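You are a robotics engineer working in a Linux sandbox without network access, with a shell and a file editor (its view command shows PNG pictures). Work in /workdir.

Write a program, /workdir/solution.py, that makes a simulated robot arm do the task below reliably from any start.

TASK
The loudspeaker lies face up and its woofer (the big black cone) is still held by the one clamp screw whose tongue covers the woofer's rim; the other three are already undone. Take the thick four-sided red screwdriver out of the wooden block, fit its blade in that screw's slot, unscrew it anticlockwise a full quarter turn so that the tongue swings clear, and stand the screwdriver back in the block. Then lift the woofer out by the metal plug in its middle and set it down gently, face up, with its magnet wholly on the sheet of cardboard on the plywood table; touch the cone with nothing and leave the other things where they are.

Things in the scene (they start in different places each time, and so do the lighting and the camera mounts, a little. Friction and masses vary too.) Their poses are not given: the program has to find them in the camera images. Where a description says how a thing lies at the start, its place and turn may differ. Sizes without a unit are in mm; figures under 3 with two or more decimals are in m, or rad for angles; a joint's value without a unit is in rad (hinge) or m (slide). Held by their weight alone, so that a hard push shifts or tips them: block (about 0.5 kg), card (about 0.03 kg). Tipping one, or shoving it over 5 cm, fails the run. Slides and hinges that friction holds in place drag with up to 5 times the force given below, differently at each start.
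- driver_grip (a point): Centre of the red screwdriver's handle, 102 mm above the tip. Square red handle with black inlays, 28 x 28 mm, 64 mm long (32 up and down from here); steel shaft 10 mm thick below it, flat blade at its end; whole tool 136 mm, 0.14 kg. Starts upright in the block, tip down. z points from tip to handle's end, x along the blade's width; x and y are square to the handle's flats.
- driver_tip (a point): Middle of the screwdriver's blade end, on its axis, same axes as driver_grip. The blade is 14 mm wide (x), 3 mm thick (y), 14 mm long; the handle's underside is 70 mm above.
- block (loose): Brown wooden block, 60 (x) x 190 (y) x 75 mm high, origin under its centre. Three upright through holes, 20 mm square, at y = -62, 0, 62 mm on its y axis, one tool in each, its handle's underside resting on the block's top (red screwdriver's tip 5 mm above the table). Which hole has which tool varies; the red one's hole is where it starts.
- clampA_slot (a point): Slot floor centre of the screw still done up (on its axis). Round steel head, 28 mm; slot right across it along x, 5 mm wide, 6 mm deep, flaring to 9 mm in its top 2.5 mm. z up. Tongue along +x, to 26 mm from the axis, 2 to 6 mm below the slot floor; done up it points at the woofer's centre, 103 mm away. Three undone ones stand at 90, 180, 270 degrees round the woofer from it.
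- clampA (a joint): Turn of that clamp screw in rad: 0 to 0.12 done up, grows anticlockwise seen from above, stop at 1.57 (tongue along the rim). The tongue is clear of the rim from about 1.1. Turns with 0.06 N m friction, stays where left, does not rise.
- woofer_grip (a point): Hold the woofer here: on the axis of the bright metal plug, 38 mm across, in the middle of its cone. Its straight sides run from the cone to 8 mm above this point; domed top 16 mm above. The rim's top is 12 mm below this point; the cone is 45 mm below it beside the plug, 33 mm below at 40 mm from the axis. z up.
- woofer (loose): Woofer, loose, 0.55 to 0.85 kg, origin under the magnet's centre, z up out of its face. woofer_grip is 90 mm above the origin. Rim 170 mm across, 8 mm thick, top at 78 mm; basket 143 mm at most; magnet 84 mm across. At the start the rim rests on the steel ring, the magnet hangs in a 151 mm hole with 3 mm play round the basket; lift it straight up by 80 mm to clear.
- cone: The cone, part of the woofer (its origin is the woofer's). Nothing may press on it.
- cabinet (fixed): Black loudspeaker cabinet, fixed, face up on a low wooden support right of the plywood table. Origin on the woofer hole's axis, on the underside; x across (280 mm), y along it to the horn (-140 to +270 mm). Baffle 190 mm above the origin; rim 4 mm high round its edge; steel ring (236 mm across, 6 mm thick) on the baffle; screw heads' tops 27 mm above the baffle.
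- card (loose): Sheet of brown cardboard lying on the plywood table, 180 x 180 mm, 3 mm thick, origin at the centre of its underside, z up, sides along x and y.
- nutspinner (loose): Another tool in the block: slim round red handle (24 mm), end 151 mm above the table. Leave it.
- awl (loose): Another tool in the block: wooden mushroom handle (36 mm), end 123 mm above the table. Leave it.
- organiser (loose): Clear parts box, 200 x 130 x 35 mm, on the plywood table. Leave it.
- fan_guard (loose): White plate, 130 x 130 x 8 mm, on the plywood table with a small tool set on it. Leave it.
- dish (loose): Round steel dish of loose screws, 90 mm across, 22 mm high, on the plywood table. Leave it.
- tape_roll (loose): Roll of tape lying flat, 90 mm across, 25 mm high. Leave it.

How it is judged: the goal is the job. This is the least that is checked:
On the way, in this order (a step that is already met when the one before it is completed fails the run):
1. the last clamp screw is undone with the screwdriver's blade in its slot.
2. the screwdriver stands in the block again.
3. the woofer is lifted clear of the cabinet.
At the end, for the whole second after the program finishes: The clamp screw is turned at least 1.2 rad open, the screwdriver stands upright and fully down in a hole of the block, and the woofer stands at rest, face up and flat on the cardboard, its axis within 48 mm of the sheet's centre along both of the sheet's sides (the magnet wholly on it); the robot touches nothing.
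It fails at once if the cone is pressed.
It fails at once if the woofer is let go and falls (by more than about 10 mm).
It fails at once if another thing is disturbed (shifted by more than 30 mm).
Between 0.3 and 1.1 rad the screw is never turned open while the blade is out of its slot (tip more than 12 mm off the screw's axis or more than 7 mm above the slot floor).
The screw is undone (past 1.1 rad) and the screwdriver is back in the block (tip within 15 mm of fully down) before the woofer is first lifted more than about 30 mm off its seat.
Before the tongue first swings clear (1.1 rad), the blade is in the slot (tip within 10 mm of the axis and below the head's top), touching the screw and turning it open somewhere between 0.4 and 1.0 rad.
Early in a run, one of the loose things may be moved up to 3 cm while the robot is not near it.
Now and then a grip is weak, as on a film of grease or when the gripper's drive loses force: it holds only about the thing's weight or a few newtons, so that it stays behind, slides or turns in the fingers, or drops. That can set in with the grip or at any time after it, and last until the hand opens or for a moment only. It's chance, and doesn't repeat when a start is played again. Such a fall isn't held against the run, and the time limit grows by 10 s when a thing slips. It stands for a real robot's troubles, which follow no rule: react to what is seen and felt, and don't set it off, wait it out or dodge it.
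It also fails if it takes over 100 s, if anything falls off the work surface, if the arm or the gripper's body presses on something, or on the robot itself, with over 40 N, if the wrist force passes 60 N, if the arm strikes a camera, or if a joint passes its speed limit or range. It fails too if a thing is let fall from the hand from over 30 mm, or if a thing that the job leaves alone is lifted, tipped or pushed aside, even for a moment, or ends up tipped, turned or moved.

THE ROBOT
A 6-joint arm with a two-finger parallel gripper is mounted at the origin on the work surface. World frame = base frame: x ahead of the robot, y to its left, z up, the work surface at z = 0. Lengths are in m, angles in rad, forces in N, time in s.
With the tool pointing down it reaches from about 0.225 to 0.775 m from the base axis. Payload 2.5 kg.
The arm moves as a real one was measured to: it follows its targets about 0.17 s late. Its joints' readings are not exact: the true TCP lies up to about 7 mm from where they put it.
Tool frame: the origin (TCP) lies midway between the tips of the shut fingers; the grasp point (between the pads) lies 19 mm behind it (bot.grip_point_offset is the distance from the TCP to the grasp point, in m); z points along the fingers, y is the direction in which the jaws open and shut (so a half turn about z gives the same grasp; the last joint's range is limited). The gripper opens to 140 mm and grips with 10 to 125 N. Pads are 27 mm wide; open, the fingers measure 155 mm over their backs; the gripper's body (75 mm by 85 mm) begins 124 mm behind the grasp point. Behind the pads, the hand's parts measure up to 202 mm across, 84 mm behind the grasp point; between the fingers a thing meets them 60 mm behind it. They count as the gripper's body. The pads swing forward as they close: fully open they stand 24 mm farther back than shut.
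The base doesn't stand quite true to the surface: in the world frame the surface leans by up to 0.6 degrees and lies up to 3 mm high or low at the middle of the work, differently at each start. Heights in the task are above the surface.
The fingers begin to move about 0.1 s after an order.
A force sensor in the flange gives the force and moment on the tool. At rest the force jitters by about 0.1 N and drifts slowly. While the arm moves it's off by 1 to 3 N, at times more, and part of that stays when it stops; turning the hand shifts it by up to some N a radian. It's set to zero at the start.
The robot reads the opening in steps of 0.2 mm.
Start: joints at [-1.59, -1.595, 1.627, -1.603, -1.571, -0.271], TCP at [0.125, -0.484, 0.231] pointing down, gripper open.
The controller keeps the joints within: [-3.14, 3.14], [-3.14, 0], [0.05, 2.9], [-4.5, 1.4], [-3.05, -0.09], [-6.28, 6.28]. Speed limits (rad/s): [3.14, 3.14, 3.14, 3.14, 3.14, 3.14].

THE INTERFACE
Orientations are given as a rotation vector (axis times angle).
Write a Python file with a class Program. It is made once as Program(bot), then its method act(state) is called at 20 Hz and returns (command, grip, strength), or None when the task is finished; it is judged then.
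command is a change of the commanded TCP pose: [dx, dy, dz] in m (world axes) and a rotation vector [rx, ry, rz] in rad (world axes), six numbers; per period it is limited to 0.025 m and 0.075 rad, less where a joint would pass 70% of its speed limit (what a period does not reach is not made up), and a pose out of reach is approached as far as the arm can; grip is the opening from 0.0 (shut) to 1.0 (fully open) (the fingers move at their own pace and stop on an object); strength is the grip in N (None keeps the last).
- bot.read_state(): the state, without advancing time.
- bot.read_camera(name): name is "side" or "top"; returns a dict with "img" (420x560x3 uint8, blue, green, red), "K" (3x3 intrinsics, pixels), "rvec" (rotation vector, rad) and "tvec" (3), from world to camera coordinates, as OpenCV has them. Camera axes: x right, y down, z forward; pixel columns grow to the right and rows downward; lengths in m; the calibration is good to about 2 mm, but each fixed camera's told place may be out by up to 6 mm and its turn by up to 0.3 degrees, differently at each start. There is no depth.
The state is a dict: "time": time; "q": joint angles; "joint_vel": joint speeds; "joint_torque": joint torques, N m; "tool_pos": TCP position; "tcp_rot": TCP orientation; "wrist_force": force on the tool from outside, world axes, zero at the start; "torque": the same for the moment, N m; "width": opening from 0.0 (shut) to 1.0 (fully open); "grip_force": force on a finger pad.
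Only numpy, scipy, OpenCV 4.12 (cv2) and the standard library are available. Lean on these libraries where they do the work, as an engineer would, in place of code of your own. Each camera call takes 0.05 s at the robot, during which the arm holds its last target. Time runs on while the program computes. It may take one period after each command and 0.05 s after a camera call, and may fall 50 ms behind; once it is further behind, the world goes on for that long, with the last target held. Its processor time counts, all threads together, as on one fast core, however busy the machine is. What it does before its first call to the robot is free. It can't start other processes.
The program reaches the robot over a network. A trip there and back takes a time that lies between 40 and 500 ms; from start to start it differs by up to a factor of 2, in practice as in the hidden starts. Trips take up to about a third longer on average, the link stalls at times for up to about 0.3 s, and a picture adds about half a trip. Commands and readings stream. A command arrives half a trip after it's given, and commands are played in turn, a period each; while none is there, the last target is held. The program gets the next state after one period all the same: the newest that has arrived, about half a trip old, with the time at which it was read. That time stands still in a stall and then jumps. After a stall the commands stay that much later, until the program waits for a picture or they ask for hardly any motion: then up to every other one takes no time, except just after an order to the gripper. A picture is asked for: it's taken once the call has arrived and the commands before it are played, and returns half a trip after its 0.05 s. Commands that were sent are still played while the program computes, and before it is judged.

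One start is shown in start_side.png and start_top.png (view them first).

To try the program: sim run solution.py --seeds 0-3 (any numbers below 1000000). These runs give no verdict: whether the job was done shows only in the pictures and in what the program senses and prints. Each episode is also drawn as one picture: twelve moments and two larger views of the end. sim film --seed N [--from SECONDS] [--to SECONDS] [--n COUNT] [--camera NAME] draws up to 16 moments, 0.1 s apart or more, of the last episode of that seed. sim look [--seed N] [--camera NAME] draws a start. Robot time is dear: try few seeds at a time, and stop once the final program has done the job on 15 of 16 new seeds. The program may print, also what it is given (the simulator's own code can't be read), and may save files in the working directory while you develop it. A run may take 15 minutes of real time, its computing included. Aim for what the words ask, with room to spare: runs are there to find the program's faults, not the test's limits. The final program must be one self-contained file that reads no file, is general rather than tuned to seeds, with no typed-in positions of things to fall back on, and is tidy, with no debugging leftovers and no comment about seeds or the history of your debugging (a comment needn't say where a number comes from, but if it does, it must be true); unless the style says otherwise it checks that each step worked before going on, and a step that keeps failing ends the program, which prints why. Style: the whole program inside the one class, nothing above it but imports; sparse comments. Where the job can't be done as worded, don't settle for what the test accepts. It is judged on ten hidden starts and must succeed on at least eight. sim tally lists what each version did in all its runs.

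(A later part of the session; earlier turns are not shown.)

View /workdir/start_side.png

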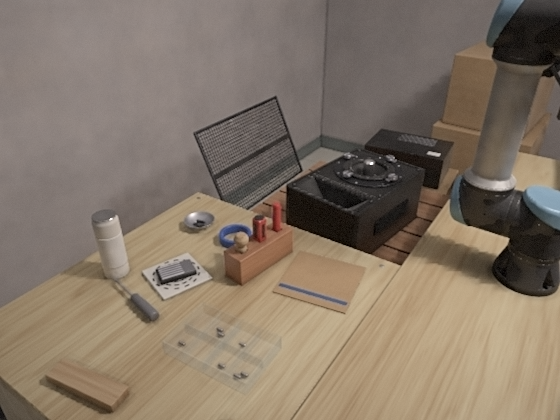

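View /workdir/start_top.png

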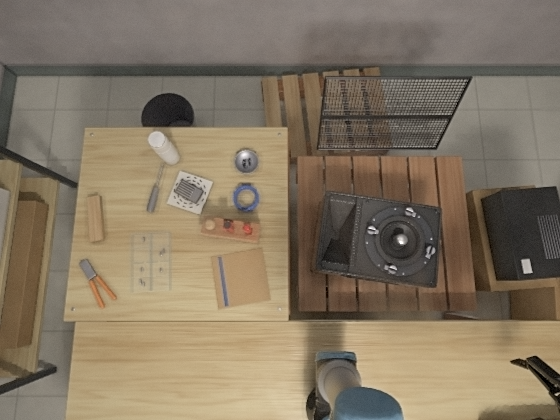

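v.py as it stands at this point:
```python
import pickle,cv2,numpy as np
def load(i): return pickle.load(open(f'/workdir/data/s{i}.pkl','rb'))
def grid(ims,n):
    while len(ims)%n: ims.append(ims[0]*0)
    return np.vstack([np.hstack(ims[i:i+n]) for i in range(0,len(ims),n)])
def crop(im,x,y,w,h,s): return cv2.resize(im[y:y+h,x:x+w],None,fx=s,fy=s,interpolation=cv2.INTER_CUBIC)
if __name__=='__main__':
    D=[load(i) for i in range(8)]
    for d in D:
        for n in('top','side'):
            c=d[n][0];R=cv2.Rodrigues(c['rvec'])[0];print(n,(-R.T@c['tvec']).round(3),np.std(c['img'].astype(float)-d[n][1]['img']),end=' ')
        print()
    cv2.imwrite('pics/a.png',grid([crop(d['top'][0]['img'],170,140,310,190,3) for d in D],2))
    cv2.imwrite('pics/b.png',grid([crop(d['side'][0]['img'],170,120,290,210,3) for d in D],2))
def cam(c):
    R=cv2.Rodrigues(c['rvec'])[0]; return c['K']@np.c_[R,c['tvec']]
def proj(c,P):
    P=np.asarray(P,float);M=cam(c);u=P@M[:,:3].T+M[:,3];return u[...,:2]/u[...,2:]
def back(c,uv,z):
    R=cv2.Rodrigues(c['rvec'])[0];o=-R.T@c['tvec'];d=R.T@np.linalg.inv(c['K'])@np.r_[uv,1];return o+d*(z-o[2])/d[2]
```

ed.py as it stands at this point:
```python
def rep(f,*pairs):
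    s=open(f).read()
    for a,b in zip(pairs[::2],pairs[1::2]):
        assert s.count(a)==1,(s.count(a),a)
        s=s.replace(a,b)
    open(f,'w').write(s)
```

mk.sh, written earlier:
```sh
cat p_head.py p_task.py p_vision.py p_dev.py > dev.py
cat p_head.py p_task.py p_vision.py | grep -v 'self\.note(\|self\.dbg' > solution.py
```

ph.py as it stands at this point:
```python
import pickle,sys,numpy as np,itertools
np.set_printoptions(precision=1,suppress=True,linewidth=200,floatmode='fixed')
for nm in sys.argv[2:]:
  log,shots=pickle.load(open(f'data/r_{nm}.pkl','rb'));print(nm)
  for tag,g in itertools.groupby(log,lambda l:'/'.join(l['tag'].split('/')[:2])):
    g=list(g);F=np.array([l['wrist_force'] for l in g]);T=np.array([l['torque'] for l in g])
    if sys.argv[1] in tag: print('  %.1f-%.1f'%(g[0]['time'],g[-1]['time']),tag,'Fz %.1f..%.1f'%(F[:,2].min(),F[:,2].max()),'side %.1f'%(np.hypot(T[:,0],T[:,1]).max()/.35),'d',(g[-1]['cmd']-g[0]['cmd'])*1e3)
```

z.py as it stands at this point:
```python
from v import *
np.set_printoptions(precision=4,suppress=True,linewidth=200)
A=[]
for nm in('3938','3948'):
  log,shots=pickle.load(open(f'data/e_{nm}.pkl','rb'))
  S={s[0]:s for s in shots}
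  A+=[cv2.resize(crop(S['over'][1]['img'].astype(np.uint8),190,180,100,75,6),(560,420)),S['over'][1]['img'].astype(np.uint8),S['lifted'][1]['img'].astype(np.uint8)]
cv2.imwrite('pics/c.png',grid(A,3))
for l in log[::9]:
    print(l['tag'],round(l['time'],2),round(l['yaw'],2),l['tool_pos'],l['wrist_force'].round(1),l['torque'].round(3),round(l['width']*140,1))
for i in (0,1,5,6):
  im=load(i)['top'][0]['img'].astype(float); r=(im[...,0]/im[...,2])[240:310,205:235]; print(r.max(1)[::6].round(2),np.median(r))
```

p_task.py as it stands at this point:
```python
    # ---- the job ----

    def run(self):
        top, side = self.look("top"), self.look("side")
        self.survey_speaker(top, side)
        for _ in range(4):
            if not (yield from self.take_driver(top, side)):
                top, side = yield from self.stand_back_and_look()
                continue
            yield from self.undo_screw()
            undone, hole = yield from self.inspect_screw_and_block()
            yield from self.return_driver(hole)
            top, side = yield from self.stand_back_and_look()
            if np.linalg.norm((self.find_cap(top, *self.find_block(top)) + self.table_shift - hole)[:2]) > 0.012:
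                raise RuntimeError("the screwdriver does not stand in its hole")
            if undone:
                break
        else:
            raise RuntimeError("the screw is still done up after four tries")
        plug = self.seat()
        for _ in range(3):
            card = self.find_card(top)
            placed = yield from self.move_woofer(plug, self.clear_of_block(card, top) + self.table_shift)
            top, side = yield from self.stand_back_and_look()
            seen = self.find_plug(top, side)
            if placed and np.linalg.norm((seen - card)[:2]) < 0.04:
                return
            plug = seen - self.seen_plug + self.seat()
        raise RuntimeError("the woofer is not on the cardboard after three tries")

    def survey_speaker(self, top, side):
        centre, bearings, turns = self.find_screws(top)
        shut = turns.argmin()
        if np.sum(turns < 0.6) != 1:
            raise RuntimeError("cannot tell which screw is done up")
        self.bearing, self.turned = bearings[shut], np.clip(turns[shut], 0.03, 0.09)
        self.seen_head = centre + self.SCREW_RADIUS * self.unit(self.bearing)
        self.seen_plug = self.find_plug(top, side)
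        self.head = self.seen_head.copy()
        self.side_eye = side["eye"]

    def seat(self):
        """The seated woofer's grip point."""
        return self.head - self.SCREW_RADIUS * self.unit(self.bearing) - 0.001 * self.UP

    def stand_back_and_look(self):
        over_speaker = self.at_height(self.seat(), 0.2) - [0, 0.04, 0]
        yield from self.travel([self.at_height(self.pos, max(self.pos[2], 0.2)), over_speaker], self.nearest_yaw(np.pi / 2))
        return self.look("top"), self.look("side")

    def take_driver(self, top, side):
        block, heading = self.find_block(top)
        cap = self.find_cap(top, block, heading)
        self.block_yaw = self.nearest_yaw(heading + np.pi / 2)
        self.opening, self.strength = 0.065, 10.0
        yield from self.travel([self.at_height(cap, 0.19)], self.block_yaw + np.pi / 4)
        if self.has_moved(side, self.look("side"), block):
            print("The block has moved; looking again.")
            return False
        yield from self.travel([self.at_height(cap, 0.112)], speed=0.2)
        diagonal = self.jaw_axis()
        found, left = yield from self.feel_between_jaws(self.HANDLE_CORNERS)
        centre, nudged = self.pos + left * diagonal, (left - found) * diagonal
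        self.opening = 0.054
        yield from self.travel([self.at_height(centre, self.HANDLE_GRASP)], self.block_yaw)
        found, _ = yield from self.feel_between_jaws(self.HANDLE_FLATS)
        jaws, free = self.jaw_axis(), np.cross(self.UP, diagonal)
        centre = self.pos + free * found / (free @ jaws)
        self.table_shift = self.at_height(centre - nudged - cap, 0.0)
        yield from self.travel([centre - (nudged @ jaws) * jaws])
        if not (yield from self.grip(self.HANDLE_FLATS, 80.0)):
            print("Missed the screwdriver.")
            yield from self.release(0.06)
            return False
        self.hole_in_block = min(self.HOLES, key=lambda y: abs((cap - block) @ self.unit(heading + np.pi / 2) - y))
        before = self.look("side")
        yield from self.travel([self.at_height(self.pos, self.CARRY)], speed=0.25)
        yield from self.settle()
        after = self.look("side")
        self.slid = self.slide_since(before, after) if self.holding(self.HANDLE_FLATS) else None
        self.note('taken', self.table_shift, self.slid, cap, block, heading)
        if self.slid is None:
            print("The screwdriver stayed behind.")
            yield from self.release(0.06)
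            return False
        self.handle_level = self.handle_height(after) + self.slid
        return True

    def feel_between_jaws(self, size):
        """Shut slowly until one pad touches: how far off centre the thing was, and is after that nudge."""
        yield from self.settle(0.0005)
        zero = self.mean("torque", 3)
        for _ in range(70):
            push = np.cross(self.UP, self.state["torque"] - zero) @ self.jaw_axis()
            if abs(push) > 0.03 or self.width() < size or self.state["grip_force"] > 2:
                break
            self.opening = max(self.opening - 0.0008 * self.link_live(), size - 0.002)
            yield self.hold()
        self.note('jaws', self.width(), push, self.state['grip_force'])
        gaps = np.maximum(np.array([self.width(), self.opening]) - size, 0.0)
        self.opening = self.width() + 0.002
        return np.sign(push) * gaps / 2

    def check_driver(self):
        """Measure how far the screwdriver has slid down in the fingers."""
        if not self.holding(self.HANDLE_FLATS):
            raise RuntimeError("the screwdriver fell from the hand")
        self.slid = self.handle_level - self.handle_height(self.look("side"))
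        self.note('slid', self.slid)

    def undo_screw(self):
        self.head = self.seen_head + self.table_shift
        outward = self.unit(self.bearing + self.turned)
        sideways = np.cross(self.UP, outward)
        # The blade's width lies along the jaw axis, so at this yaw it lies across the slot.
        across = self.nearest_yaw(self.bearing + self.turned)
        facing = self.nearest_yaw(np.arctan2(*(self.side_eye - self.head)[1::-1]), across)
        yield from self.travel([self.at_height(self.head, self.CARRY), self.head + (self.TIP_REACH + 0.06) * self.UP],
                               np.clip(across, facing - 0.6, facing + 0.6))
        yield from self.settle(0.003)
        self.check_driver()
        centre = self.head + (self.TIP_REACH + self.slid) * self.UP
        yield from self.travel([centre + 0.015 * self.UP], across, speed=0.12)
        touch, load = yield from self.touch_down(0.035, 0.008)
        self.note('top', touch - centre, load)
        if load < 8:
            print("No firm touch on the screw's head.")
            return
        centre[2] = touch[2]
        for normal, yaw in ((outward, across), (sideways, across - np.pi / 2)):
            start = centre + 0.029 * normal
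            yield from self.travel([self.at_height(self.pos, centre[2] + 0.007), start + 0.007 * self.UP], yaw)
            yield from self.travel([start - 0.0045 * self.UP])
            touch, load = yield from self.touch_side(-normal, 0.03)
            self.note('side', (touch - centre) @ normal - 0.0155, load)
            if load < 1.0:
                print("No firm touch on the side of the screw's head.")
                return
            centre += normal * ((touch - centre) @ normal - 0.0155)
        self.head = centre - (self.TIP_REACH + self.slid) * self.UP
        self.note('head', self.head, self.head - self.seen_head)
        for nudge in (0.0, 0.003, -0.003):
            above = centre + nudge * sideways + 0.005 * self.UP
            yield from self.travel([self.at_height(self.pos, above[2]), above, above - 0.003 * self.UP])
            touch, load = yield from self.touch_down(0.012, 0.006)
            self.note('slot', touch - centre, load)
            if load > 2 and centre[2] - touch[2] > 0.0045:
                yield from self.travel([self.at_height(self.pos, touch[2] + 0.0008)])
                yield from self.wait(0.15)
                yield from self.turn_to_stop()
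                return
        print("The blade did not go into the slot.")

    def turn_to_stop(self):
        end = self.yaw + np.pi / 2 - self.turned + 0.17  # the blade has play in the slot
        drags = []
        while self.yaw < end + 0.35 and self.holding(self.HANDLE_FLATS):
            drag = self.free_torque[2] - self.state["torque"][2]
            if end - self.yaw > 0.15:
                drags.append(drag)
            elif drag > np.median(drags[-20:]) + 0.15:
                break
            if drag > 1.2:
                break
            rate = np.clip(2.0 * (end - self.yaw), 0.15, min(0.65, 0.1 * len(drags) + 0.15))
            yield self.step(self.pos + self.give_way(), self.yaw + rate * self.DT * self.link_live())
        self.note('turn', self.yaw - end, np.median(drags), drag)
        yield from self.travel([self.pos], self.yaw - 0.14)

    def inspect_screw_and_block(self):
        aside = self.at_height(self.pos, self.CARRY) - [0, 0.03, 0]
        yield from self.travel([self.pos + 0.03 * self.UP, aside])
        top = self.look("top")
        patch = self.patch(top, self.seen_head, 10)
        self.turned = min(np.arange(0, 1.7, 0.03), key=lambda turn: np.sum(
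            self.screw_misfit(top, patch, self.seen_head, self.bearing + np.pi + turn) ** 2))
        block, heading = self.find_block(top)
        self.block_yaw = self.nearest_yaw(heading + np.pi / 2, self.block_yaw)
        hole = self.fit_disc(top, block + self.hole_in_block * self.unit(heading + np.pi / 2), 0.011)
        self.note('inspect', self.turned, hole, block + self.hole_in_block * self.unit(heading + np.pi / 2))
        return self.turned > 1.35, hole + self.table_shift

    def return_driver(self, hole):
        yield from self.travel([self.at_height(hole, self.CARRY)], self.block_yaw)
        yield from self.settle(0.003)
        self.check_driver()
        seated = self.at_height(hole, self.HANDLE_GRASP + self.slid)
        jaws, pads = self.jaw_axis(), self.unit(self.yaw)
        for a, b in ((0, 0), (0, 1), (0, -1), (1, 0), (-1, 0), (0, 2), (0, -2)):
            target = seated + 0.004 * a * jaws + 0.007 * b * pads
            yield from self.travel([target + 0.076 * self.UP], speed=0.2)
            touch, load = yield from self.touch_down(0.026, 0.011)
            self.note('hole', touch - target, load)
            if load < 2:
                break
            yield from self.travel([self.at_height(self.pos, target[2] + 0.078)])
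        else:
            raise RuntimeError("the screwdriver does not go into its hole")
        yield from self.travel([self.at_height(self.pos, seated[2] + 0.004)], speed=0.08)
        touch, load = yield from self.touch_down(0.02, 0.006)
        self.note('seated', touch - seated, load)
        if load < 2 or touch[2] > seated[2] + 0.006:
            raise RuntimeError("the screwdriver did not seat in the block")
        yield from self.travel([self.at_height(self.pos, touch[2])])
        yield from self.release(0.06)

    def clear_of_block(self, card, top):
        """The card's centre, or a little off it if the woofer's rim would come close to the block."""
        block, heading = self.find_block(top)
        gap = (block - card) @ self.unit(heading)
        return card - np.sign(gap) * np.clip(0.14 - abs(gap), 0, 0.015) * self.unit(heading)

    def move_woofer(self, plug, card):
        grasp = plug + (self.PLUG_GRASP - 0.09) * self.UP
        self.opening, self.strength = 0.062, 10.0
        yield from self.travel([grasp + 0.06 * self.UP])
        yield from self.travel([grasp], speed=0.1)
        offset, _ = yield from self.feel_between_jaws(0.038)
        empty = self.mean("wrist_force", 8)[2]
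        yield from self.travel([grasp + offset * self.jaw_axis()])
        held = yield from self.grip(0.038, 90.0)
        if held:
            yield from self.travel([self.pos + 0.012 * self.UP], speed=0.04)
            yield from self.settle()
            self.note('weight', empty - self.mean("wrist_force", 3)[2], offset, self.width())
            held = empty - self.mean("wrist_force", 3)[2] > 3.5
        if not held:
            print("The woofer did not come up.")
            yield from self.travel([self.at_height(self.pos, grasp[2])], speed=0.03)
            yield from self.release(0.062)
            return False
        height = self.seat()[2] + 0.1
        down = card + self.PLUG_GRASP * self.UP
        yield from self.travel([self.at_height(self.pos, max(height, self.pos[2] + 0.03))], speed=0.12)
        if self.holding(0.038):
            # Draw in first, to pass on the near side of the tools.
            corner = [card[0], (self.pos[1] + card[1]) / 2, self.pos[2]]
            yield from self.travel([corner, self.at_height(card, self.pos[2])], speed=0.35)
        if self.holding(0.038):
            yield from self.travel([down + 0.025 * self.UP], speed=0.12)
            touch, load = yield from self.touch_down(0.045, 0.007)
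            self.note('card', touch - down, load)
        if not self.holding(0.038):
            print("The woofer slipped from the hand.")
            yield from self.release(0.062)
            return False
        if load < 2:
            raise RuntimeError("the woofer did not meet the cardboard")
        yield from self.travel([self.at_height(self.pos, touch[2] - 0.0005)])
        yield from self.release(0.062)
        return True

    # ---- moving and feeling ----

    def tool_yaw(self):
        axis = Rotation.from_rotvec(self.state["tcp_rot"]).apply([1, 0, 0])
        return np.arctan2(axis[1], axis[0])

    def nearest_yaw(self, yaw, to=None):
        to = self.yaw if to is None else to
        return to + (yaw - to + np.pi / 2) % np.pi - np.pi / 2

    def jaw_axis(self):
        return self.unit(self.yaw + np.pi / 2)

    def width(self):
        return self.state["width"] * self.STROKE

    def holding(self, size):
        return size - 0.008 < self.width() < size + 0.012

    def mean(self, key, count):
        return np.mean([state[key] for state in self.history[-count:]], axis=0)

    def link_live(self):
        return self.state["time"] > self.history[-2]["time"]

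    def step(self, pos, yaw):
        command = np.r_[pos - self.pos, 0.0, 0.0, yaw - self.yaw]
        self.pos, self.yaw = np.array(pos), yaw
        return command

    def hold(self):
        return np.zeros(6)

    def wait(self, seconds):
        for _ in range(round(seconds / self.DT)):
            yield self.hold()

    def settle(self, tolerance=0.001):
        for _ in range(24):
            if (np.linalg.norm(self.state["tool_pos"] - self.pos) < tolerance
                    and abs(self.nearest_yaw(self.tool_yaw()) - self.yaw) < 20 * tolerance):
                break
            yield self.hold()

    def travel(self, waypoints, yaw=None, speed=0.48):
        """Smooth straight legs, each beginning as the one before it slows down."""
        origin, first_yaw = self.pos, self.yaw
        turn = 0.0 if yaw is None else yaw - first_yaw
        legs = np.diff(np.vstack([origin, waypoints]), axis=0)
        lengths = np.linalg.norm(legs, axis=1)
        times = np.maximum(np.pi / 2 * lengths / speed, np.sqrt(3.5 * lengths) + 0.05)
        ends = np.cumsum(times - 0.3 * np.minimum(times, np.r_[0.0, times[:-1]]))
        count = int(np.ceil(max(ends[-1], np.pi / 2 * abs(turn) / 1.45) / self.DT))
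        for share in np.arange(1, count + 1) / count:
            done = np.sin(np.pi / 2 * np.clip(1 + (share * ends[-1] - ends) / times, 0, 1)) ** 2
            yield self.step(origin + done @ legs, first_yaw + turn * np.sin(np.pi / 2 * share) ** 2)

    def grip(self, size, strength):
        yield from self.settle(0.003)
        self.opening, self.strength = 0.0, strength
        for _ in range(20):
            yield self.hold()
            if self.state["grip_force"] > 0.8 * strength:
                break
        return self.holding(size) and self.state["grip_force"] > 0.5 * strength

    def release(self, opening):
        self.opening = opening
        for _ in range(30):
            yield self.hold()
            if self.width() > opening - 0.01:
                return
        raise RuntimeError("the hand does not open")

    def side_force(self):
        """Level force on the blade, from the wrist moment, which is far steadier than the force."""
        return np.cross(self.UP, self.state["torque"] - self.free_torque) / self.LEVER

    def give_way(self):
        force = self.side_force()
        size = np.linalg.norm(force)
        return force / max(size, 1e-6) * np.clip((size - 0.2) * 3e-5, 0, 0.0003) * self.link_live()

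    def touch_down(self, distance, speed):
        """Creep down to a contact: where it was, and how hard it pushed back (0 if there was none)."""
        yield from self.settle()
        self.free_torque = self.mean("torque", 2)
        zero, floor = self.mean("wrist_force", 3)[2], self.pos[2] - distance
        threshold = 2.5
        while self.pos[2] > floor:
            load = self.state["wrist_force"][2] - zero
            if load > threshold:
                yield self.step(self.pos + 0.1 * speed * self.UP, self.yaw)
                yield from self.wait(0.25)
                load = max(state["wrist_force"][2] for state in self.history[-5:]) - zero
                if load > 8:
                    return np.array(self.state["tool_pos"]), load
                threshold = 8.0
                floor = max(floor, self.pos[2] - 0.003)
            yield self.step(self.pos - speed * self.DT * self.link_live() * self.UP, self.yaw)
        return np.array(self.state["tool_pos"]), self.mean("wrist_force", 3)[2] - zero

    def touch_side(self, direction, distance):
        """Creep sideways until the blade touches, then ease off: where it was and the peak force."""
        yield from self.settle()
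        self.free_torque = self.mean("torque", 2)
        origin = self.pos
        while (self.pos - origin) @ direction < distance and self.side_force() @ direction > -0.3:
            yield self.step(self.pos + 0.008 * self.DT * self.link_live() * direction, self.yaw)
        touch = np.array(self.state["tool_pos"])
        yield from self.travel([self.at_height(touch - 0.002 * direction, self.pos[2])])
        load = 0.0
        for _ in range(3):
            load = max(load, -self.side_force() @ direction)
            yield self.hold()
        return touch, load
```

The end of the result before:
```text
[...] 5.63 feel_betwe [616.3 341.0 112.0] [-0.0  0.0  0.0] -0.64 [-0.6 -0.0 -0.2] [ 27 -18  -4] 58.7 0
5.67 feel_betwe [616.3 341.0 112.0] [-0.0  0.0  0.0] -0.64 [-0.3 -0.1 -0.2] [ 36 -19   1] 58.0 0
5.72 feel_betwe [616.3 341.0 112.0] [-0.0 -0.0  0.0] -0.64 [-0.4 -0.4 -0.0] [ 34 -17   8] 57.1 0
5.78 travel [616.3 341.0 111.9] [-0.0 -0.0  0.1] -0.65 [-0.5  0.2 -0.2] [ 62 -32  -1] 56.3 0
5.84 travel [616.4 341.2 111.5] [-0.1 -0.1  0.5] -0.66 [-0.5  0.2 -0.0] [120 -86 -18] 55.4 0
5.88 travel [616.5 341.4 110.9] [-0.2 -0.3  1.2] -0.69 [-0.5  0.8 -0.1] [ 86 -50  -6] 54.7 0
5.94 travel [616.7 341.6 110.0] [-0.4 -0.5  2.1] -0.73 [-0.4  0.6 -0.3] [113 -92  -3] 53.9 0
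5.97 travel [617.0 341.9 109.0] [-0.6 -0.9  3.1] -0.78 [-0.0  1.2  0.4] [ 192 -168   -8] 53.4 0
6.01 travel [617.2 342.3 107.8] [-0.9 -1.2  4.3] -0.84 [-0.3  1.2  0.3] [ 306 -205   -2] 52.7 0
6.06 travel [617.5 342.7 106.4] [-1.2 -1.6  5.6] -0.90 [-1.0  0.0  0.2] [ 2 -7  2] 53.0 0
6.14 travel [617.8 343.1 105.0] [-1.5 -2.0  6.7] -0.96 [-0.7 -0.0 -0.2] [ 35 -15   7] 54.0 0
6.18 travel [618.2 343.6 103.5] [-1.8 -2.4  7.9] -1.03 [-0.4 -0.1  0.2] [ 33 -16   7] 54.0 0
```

```bash
cd /workdir; cat > z.py <<'E'
from v import *
np.set_printoptions(precision=4,suppress=True,linewidth=200)
# straightness of the long bench edge in the top view
for i in (0,2,3,5,6):
    c=load(i)['top'];g=(c[0]['img'].astype(float)+c[1]['img'])[...,2]/2
    def edge(u,v0,ridge):
        col=g[v0-7:v0+8,u-1:u+2].mean(1)
        d=-np.convolve(col,[-1,2,-1],'same') if ridge else np.gradient(col)
        k=d[2:-2].argmax()+2;return v0-7+k+.5*(d[k-1]-d[k+1])/(d[k-1]-2*d[k]+d[k+1])
    L=proj(c[0],[[.27,y,0] for y in np.linspace(-.72,.8,120)]);pts=[]
    for u,v in L:
        if 5<u<555 and not 275<u<300: pts.append((int(u),edge(int(u),int(v),u<285)))
    p=np.array(pts);m=np.ones(len(p),bool)
    for t in(4,2,1,.7,.5):
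        co=np.polyfit(p[m,0]-281,p[m,1]-212,2);m=abs(np.polyval(co,p[:,0]-281)-p[:,1]+212)<t
    print(i,m.sum(),len(p),'k1',co[0]*356**2/co[2],p[m,0].min(),p[m,0].max())
A=[]
for nm in('40228','39486','39380','39667'):
    log,shots=pickle.load(open(f'data/r_{nm}.pkl','rb'));T=[s for s in shots if s['name']=='top']
    p=[s for s in shots if s['name']=='side'][2]['pos'];h=T[0]['P']@np.r_[p,1];u,v=(h[:2]/h[2]).astype(int)
    for im in(T[1]['img'],T[2]['img'],(128+2*(T[2]['img'].astype(int)-T[0]['img'])).clip(0,255).astype(np.uint8)):A.append(crop(im,u-45,v-18,90,36,6))
cv2.imwrite('pics/c.png',grid(A,3))
E
python3 z.py
```

View /workdir/pics/c.png

```text
0 113 113 k1 -0.0042588409456875455 79.0 540.0
2 110 114 k1 0.004586520144761578 79.0 530.0
3 95 114 k1 0.00855654616644446 93.0 540.0
5 114 114 k1 0.006616805366731718 82.0 537.0
6 100 114 k1 -0.0008110656767961995 79.0 521.0
```

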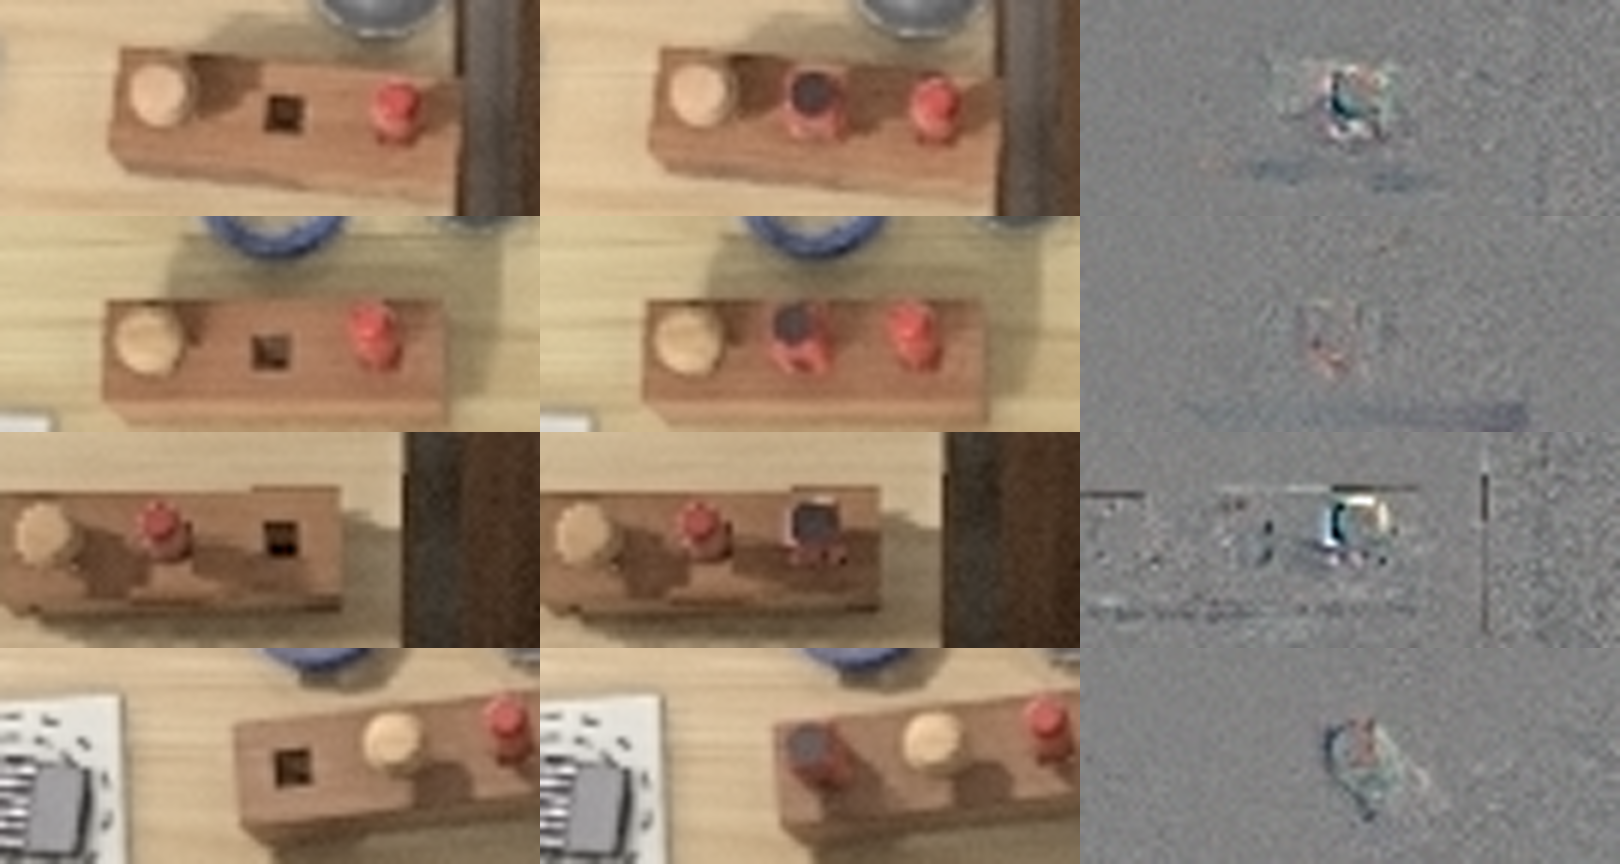

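```bash
cd /workdir; python3 - <<'E'
from ed import rep
s=open('p_task.py').read()
def between(a,b): return s[s.index(a):s.index(b)]
rep('p_task.py',
between('    def run(self):','    def survey_speaker'),'''    def run(self):
        top, side = self.look("top"), self.look("side")
        self.survey_speaker(top, side)
        yield from self.fetch_driver(top, side)
        for tries_left in (2, 1, 0):
            yield from self.undo_screw()
            undone, holes = yield from self.inspect_screw_and_block()
            yield from self.return_driver(holes)
            if undone:
                break
            if not tries_left:
                raise RuntimeError("the screw is still done up after three tries")
            print("The screw is not undone; taking a fresh grip.")
            if not (yield from self.lift_driver()):
                yield from self.fetch_driver(*(yield from self.stand_back_and_look()))
        top, side = yield from self.stand_back_and_look()
        block, heading = self.find_block(top)
        if np.linalg.norm((self.find_cap(top, block, heading) + self.table_shift - self.hole)[:2]) > 0.012:
            raise RuntimeError("the screwdriver does not stand in its hole")
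        plug, opening = self.seat(), 0.056
        for _ in range(3):
            card = self.find_card(top)
            target = self.clear_of_block(card, block, heading) + self.table_shift
            placed = yield from self.move_woofer(plug, opening, target)
            top, side = yield from self.stand_back_and_look()
            seen = self.find_plug(top, side)
            if placed and np.linalg.norm((seen - card)[:2]) < 0.04:
                return
            plug, opening = seen - self.seen_plug + self.seat(), 0.068
        raise RuntimeError("the woofer is not on the cardboard after three tries")

''',
'''    def take_driver(self, top, side):
''','''    def fetch_driver(self, top, side):
        for _ in range(4):
            if (yield from self.centre_on_driver(top, side)) and (yield from self.lift_driver()):
                return
            top, side = yield from self.stand_back_and_look()
        raise RuntimeError("could not take the screwdriver in four tries")

    def centre_on_driver(self, top, side):
''',
between("        if not (yield from self.grip(self.HANDLE_FLATS","        before = self.look"),'''        self.hole_in_block = min(self.HOLES, key=lambda y: abs((cap - block) @ self.unit(heading + np.pi / 2) - y))
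        self.note('centred', self.table_shift, cap, block, heading)
        return True

    def lift_driver(self):
        self.hole = self.at_height(self.pos, self.HANDLE_GRASP)
        yield from self.travel([self.hole])
        if not (yield from self.grip(self.HANDLE_FLATS, 80.0)):
            print("No firm grip on the screwdriver.")
            yield from self.release(0.06)
            return False
''',
"self.table_shift, self.slid, cap, block, heading)","self.slid)",
'''        self.handle_level = self.handle_height(after) + self.slid
''','''        self.handle_level = self.handle_height(after) + self.slid
''',
'abs(push) > 0.03','abs(push) > 0.04',
between("    def check_driver","    def undo_screw"),'''    def check_driver(self, accuracy):
        """See whether the screwdriver has slid in the fingers."""
        yield from self.settle(0.003)
        if not self.holding(self.HANDLE_FLATS):
            raise RuntimeError("the screwdriver fell from the hand")
        slid = self.handle_level - self.handle_height(self.look("side"))
        self.note('slid', slid)
        if abs(slid - self.slid) > accuracy:
            print(f"The screwdriver has slid {1000 * slid:.0f} mm in the fingers.")
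            self.slid = slid

''',
'''        yield from self.settle(0.003)
        self.check_driver()
        centre''','''        yield from self.check_driver(0.012)
        centre''',
'self.touch_down(0.035, 0.008)','self.touch_down(0.032, 0.007)',
'''                yield from self.travel([self.at_height(self.pos, touch[2] + 0.0008)])
                yield from self.wait(0.15)
''','''                yield from self.travel([self.at_height(self.pos, touch[2] + 0.0006)])
''',
between("        self.note('inspect'","    def clear_of_block"),'''        self.note('inspect', self.turned, hole + self.table_shift - self.hole)
        hole = self.at_height(hole + self.table_shift, self.HANDLE_GRASP)
        block_moved = np.linalg.norm(hole - self.hole) > 0.009
        return self.turned > 1.35, [hole] if block_moved else [self.hole, hole]

    def return_driver(self, holes):
        yield from self.travel([self.at_height(holes[0], self.CARRY)], self.block_yaw)
        yield from self.check_driver(0.004)
        nearby = [holes[0] + 0.004 * a * self.jaw_axis() + 0.007 * b * self.unit(self.yaw)
                  for a, b in ((1, 0), (-1, 0), (0, 1), (0, -1), (0, 2), (0, -2))]
        for hole in holes + nearby:
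            seated = hole + self.slid * self.UP
            yield from self.travel([seated + 0.076 * self.UP], speed=0.2)
            touch, load = yield from self.touch_down(0.024, 0.009)
            self.note('hole', touch - seated, load)
            if load < 2:
                break
            yield from self.travel([self.at_height(self.pos, seated[2] + 0.078)])
        else:
            raise RuntimeError("the screwdriver does not go into its hole")
        yield from self.travel([seated + 0.004 * self.UP], speed=0.08)
        touch, load = yield from self.touch_down(0.016, 0.006)
        self.note('seated', touch - seated, load)
        if load < 2 or touch[2] > seated[2] + 0.006:
            raise RuntimeError("the screwdriver did not seat in the block")
        self.hole = hole
        yield from self.release(0.06)

''',
'''card, top):
        """The card's centre, or a little off it if the woofer's rim would come close to the block."""
        block, heading = self.find_block(top)
''','''card, block, heading):
        """The card's centre, or a little off it if the woofer's rim would come close to the block."""
''',
'def move_woofer(self, plug, card)','def move_woofer(self, plug, opening, card)','0.062, 10.0','opening, 10.0',
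'''        yield from self.travel([grasp + 0.06 * self.UP])
        yield from self.travel([grasp], speed=0.1)
''','''        yield from self.travel([self.at_height(grasp, self.pos[2])])
        yield from self.travel([grasp], speed=0.2)
''',
'0.038, 90.0','0.038, 70.0',
'''            yield from self.travel([down + 0.025 * self.UP], speed=0.12)
            touch, load = yield from self.touch_down(0.045, 0.007)
''','''            # It hangs lower if it has slid, so feel for the card from well above.
            yield from self.travel([down + 0.022 * self.UP], speed=0.12)
            touch, load = yield from self.touch_down(0.036, 0.007, slow_below=down[2] + 0.007, firm=4.0)
''',
'''        yield from self.travel([self.at_height(self.pos, touch[2] - 0.0005)])
''','',
between("    def touch_down","    def touch_side"),'''    def touch_down(self, distance, speed, slow_below=-np.inf, firm=8.0):
        """Creep down to a contact and ease off: where it was and the peak force (about 0 if there was none)."""
        yield from self.settle()
        self.free_torque = self.mean("torque", 2)
        zero, floor = self.mean("wrist_force", 3)[2], self.pos[2] - distance
        touch = None
        while self.pos[2] > floor:
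            load = self.state["wrist_force"][2] - zero
            if load < 2.0:
                touch = None
            elif touch is None:
                touch = np.array(self.state["tool_pos"])
                pressed = self.pos
                yield self.step(self.at_height(self.pos, touch[2] + 0.0004), self.yaw)
                yield from self.wait(0.3)
                peak = max(state["wrist_force"][2] for state in self.history[-8:]) - zero
                if peak > firm:
                    return touch, peak
                yield self.step(pressed - 0.0003 * self.UP, self.yaw)
                yield from self.wait(0.6)
                load = self.mean("wrist_force", 2)[2] - zero
                if load > 2.0:
                    yield from self.travel([self.at_height(self.pos, self.state["tool_pos"][2] + 0.0004)])
                    return touch, load
            rate = speed if self.pos[2] > slow_below else 0.0022
            yield self.step(self.pos - rate * self.DT * self.link_live() * self.UP, self.yaw)
        return self.pos, 0.0

''')
rep('p_task.py','''        touch = None
        while self.pos[2] > floor:
            load = self.state["wrist_force"][2] - zero
            if load < 2.0:
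                touch = None
            elif touch is None:
''','''        while self.pos[2] > floor:
            if self.state["wrist_force"][2] - zero > 2.0:
''')
E
sh mk.sh; sim run dev.py --seeds 4-7
```

```text
seed 4: ran (13.74 s, 0.13 s of it while the program computed)
  peaks (forces smoothed over 0.04 s; joint_speed as a share of its limit): {'wrist_N': 4.4, 'joint_speed': 0.43}
  printed:
    3.5 moved 0.9899 (16, 16)
    6.6 jaws 0.0458 0.0603 0.0923
    9.7 jaws 0.0289 0.2593 0.2486
    9.9 centred [0.0028 0.0017 0.    ] [0.5597 0.2401 0.141 ] [0.5595 0.3007 0.075 ] -0.0377
    12.1 taken -0.001
    Giving up: cannot see the screwdriver in the hand
    log 39295
seed 5: ran (86.94 s, 0.09 s of it while the program computed)
  peaks (forces smoothed over 0.04 s; joint_speed as a share of its limit): {'wrist_N': 23.15, 'joint_speed': 0.43}
  printed:
    3.9 moved 0.9934 (16, 16)
    6.9 jaws 0.0482 0.0981 0.1356
    9.4 jaws 0.0412 0.0402 0.0
    9.7 centred [ 0.0101 -0.0023  0.    ] [0.6179 0.2992 0.141 ] [0.6222 0.2397 0.075 ] 0.1157
    12.6 taken None
    The screwdriver stayed behind.
    18.1 moved 0.9915 (16, 16)
    21.0 jaws 0.0484 0.1629 0.1829
    24.3 jaws 0.0294 -0.0426 0.1199
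    24.4 centred [0.0022 0.0041 0.    ] [0.6233 0.2972 0.141 ] [0.6238 0.2395 0.075 ] 0.0762
    26.9 taken -0.001
    26.9 red -0.025 0.046 72
    30.3 red -0.023 0.046 68
    30.3 slid -0.001
    33.9 top [-0.     0.     0.008] 24.874
    37.8 side -0.0003 3.1893
    42.1 side 0.0054 7.6568
    42.1 head [ 0.4331 -0.241   0.0622] [ 0.0037 -0.0012  0.008 ]
    45.2 slot [-0.0001  0.     -0.0059] 24.2796
    50.5 turn 0.2693 0.3053 0.5042
    51.6 inspect 1.56 [-0.0042  0.0073 -0.02  ]
    54.6 red -0.025 0.046 72
    54.6 slid -0.001
    59.0 hole [0.     0.     0.0517] 0.0
    61.6 seated [-0.      0.      0.0012] 15.8255
    68.9 jaws 0.0373 -0.0689 3.73
    71.1 weight 9.0585 -0.0 0.0347
    81.9 card [-0.0006 -0.0002  0.0001] 12.6579
    Done.
    log 39475
seed 6: ran (86.63 s, 0.06 s of it while the program computed)
  peaks (forces smoothed over 0.04 s; joint_speed as a share of its limit): {'wrist_N': 15.03, 'joint_speed': 0.46}
  printed:
    3.6 moved 0.9966 (16, 16)
    6.6 jaws 0.0475 0.0945 0.1359
    9.9 jaws 0.0279 -0.0263 7.3593
    10.1 centred [0.0026 0.0031 0.    ] [0.5563 0.3179 0.141 ] [0.5557 0.3136 0.075 ] 0.0955
    12.4 taken None
    The screwdriver stayed behind.
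    18.3 moved 0.9963 (16, 16)
    21.5 jaws 0.0477 0.1814 0.1992
    24.9 jaws 0.0284 -0.0533 0.1013
    25.1 centred [0.0024 0.0034 0.    ] [0.5564 0.3159 0.141 ] [0.5556 0.3135 0.075 ] 0.0992
    27.4 taken -0.001
    27.4 red -0.018 0.048 67
    30.7 red -0.011 0.048 59
    30.7 slid -0.004
    35.5 top [-0.      0.     -0.0046] 14.991
    38.7 side 0.0037 6.2758
    43.8 side -0.0016 4.388
    43.8 head [ 0.5695 -0.3605  0.0671] [ 0.003  -0.0006 -0.0046]
    46.8 slot [ 0.0001 -0.     -0.0061] 17.2844
    52.3 turn 0.2604 0.1047 0.3278
    53.4 inspect 1.59 [-0.0041  0.0046 -0.02  ]
    56.5 red -0.018 0.049 68
    56.5 slid -0.0015
    60.8 hole [0.     0.     0.0517] 0.0
    63.2 seated [-0.0001 -0.      0.0012] 14.0069
    70.4 jaws 0.04 0.131 0.1837
    72.0 weight 7.6234 0.001 0.0347
    81.7 card [-0.0005 -0.0002  0.0023] 8.4396
    Done.
    log 43050
seed 7: stopped at 42.71 s: the force at the wrist passed 60 N (42.71 s, 0.1 s of it while the program computed)
  peaks (forces smoothed over 0.04 s; joint_speed as a share of its limit): {'wrist_N': 60.41, 'joint_speed': 0.51}
  printed:
    3.5 moved 0.9944 (16, 16)
    5.9 jaws 0.0563 0.079 0.1227
    8.9 jaws 0.0335 0.0609 0.07
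    9.1 centred [0.0087 0.0033 0.    ] [0.5467 0.218  0.141 ] [0.546  0.2807 0.075 ] 0.0108
    11.8 taken -0.002
    11.8 red -0.019 0.043 54
    14.0 red -0.018 0.043 37
    14.0 slid -0.0145
    The screwdriver has slid -14 mm in the fingers.
    16.4 top [ 0.     -0.      0.0145] 22.3824
    20.6 side -0.005 5.8822
    24.4 side 0.0098 6.2035
    24.4 head [ 0.4927 -0.1198  0.0781] [ 0.0015 -0.0051  0.0145]
    27.5 slot [-0.0001  0.     -0.006 ] 20.4956
    32.7 turn 0.2532 0.1311 0.3156
    33.7 inspect 1.56 [ 0.004   0.0037 -0.02  ]
    35.8 red -0.02 0.042 48
    35.8 slid -0.009
    The screwdriver has slid -9 mm in the fingers.
    40.2 hole [0.     0.     0.0517] 0.0
seed 4 drawn, picture: /workdir/pics/film_20_4.png
seed 5 drawn, picture: /workdir/pics/film_20_5.png
seed 6 drawn, picture: /workdir/pics/film_20_6.png
seed 7 drawn, picture: /workdir/pics/film_20_7.png
4 run
```

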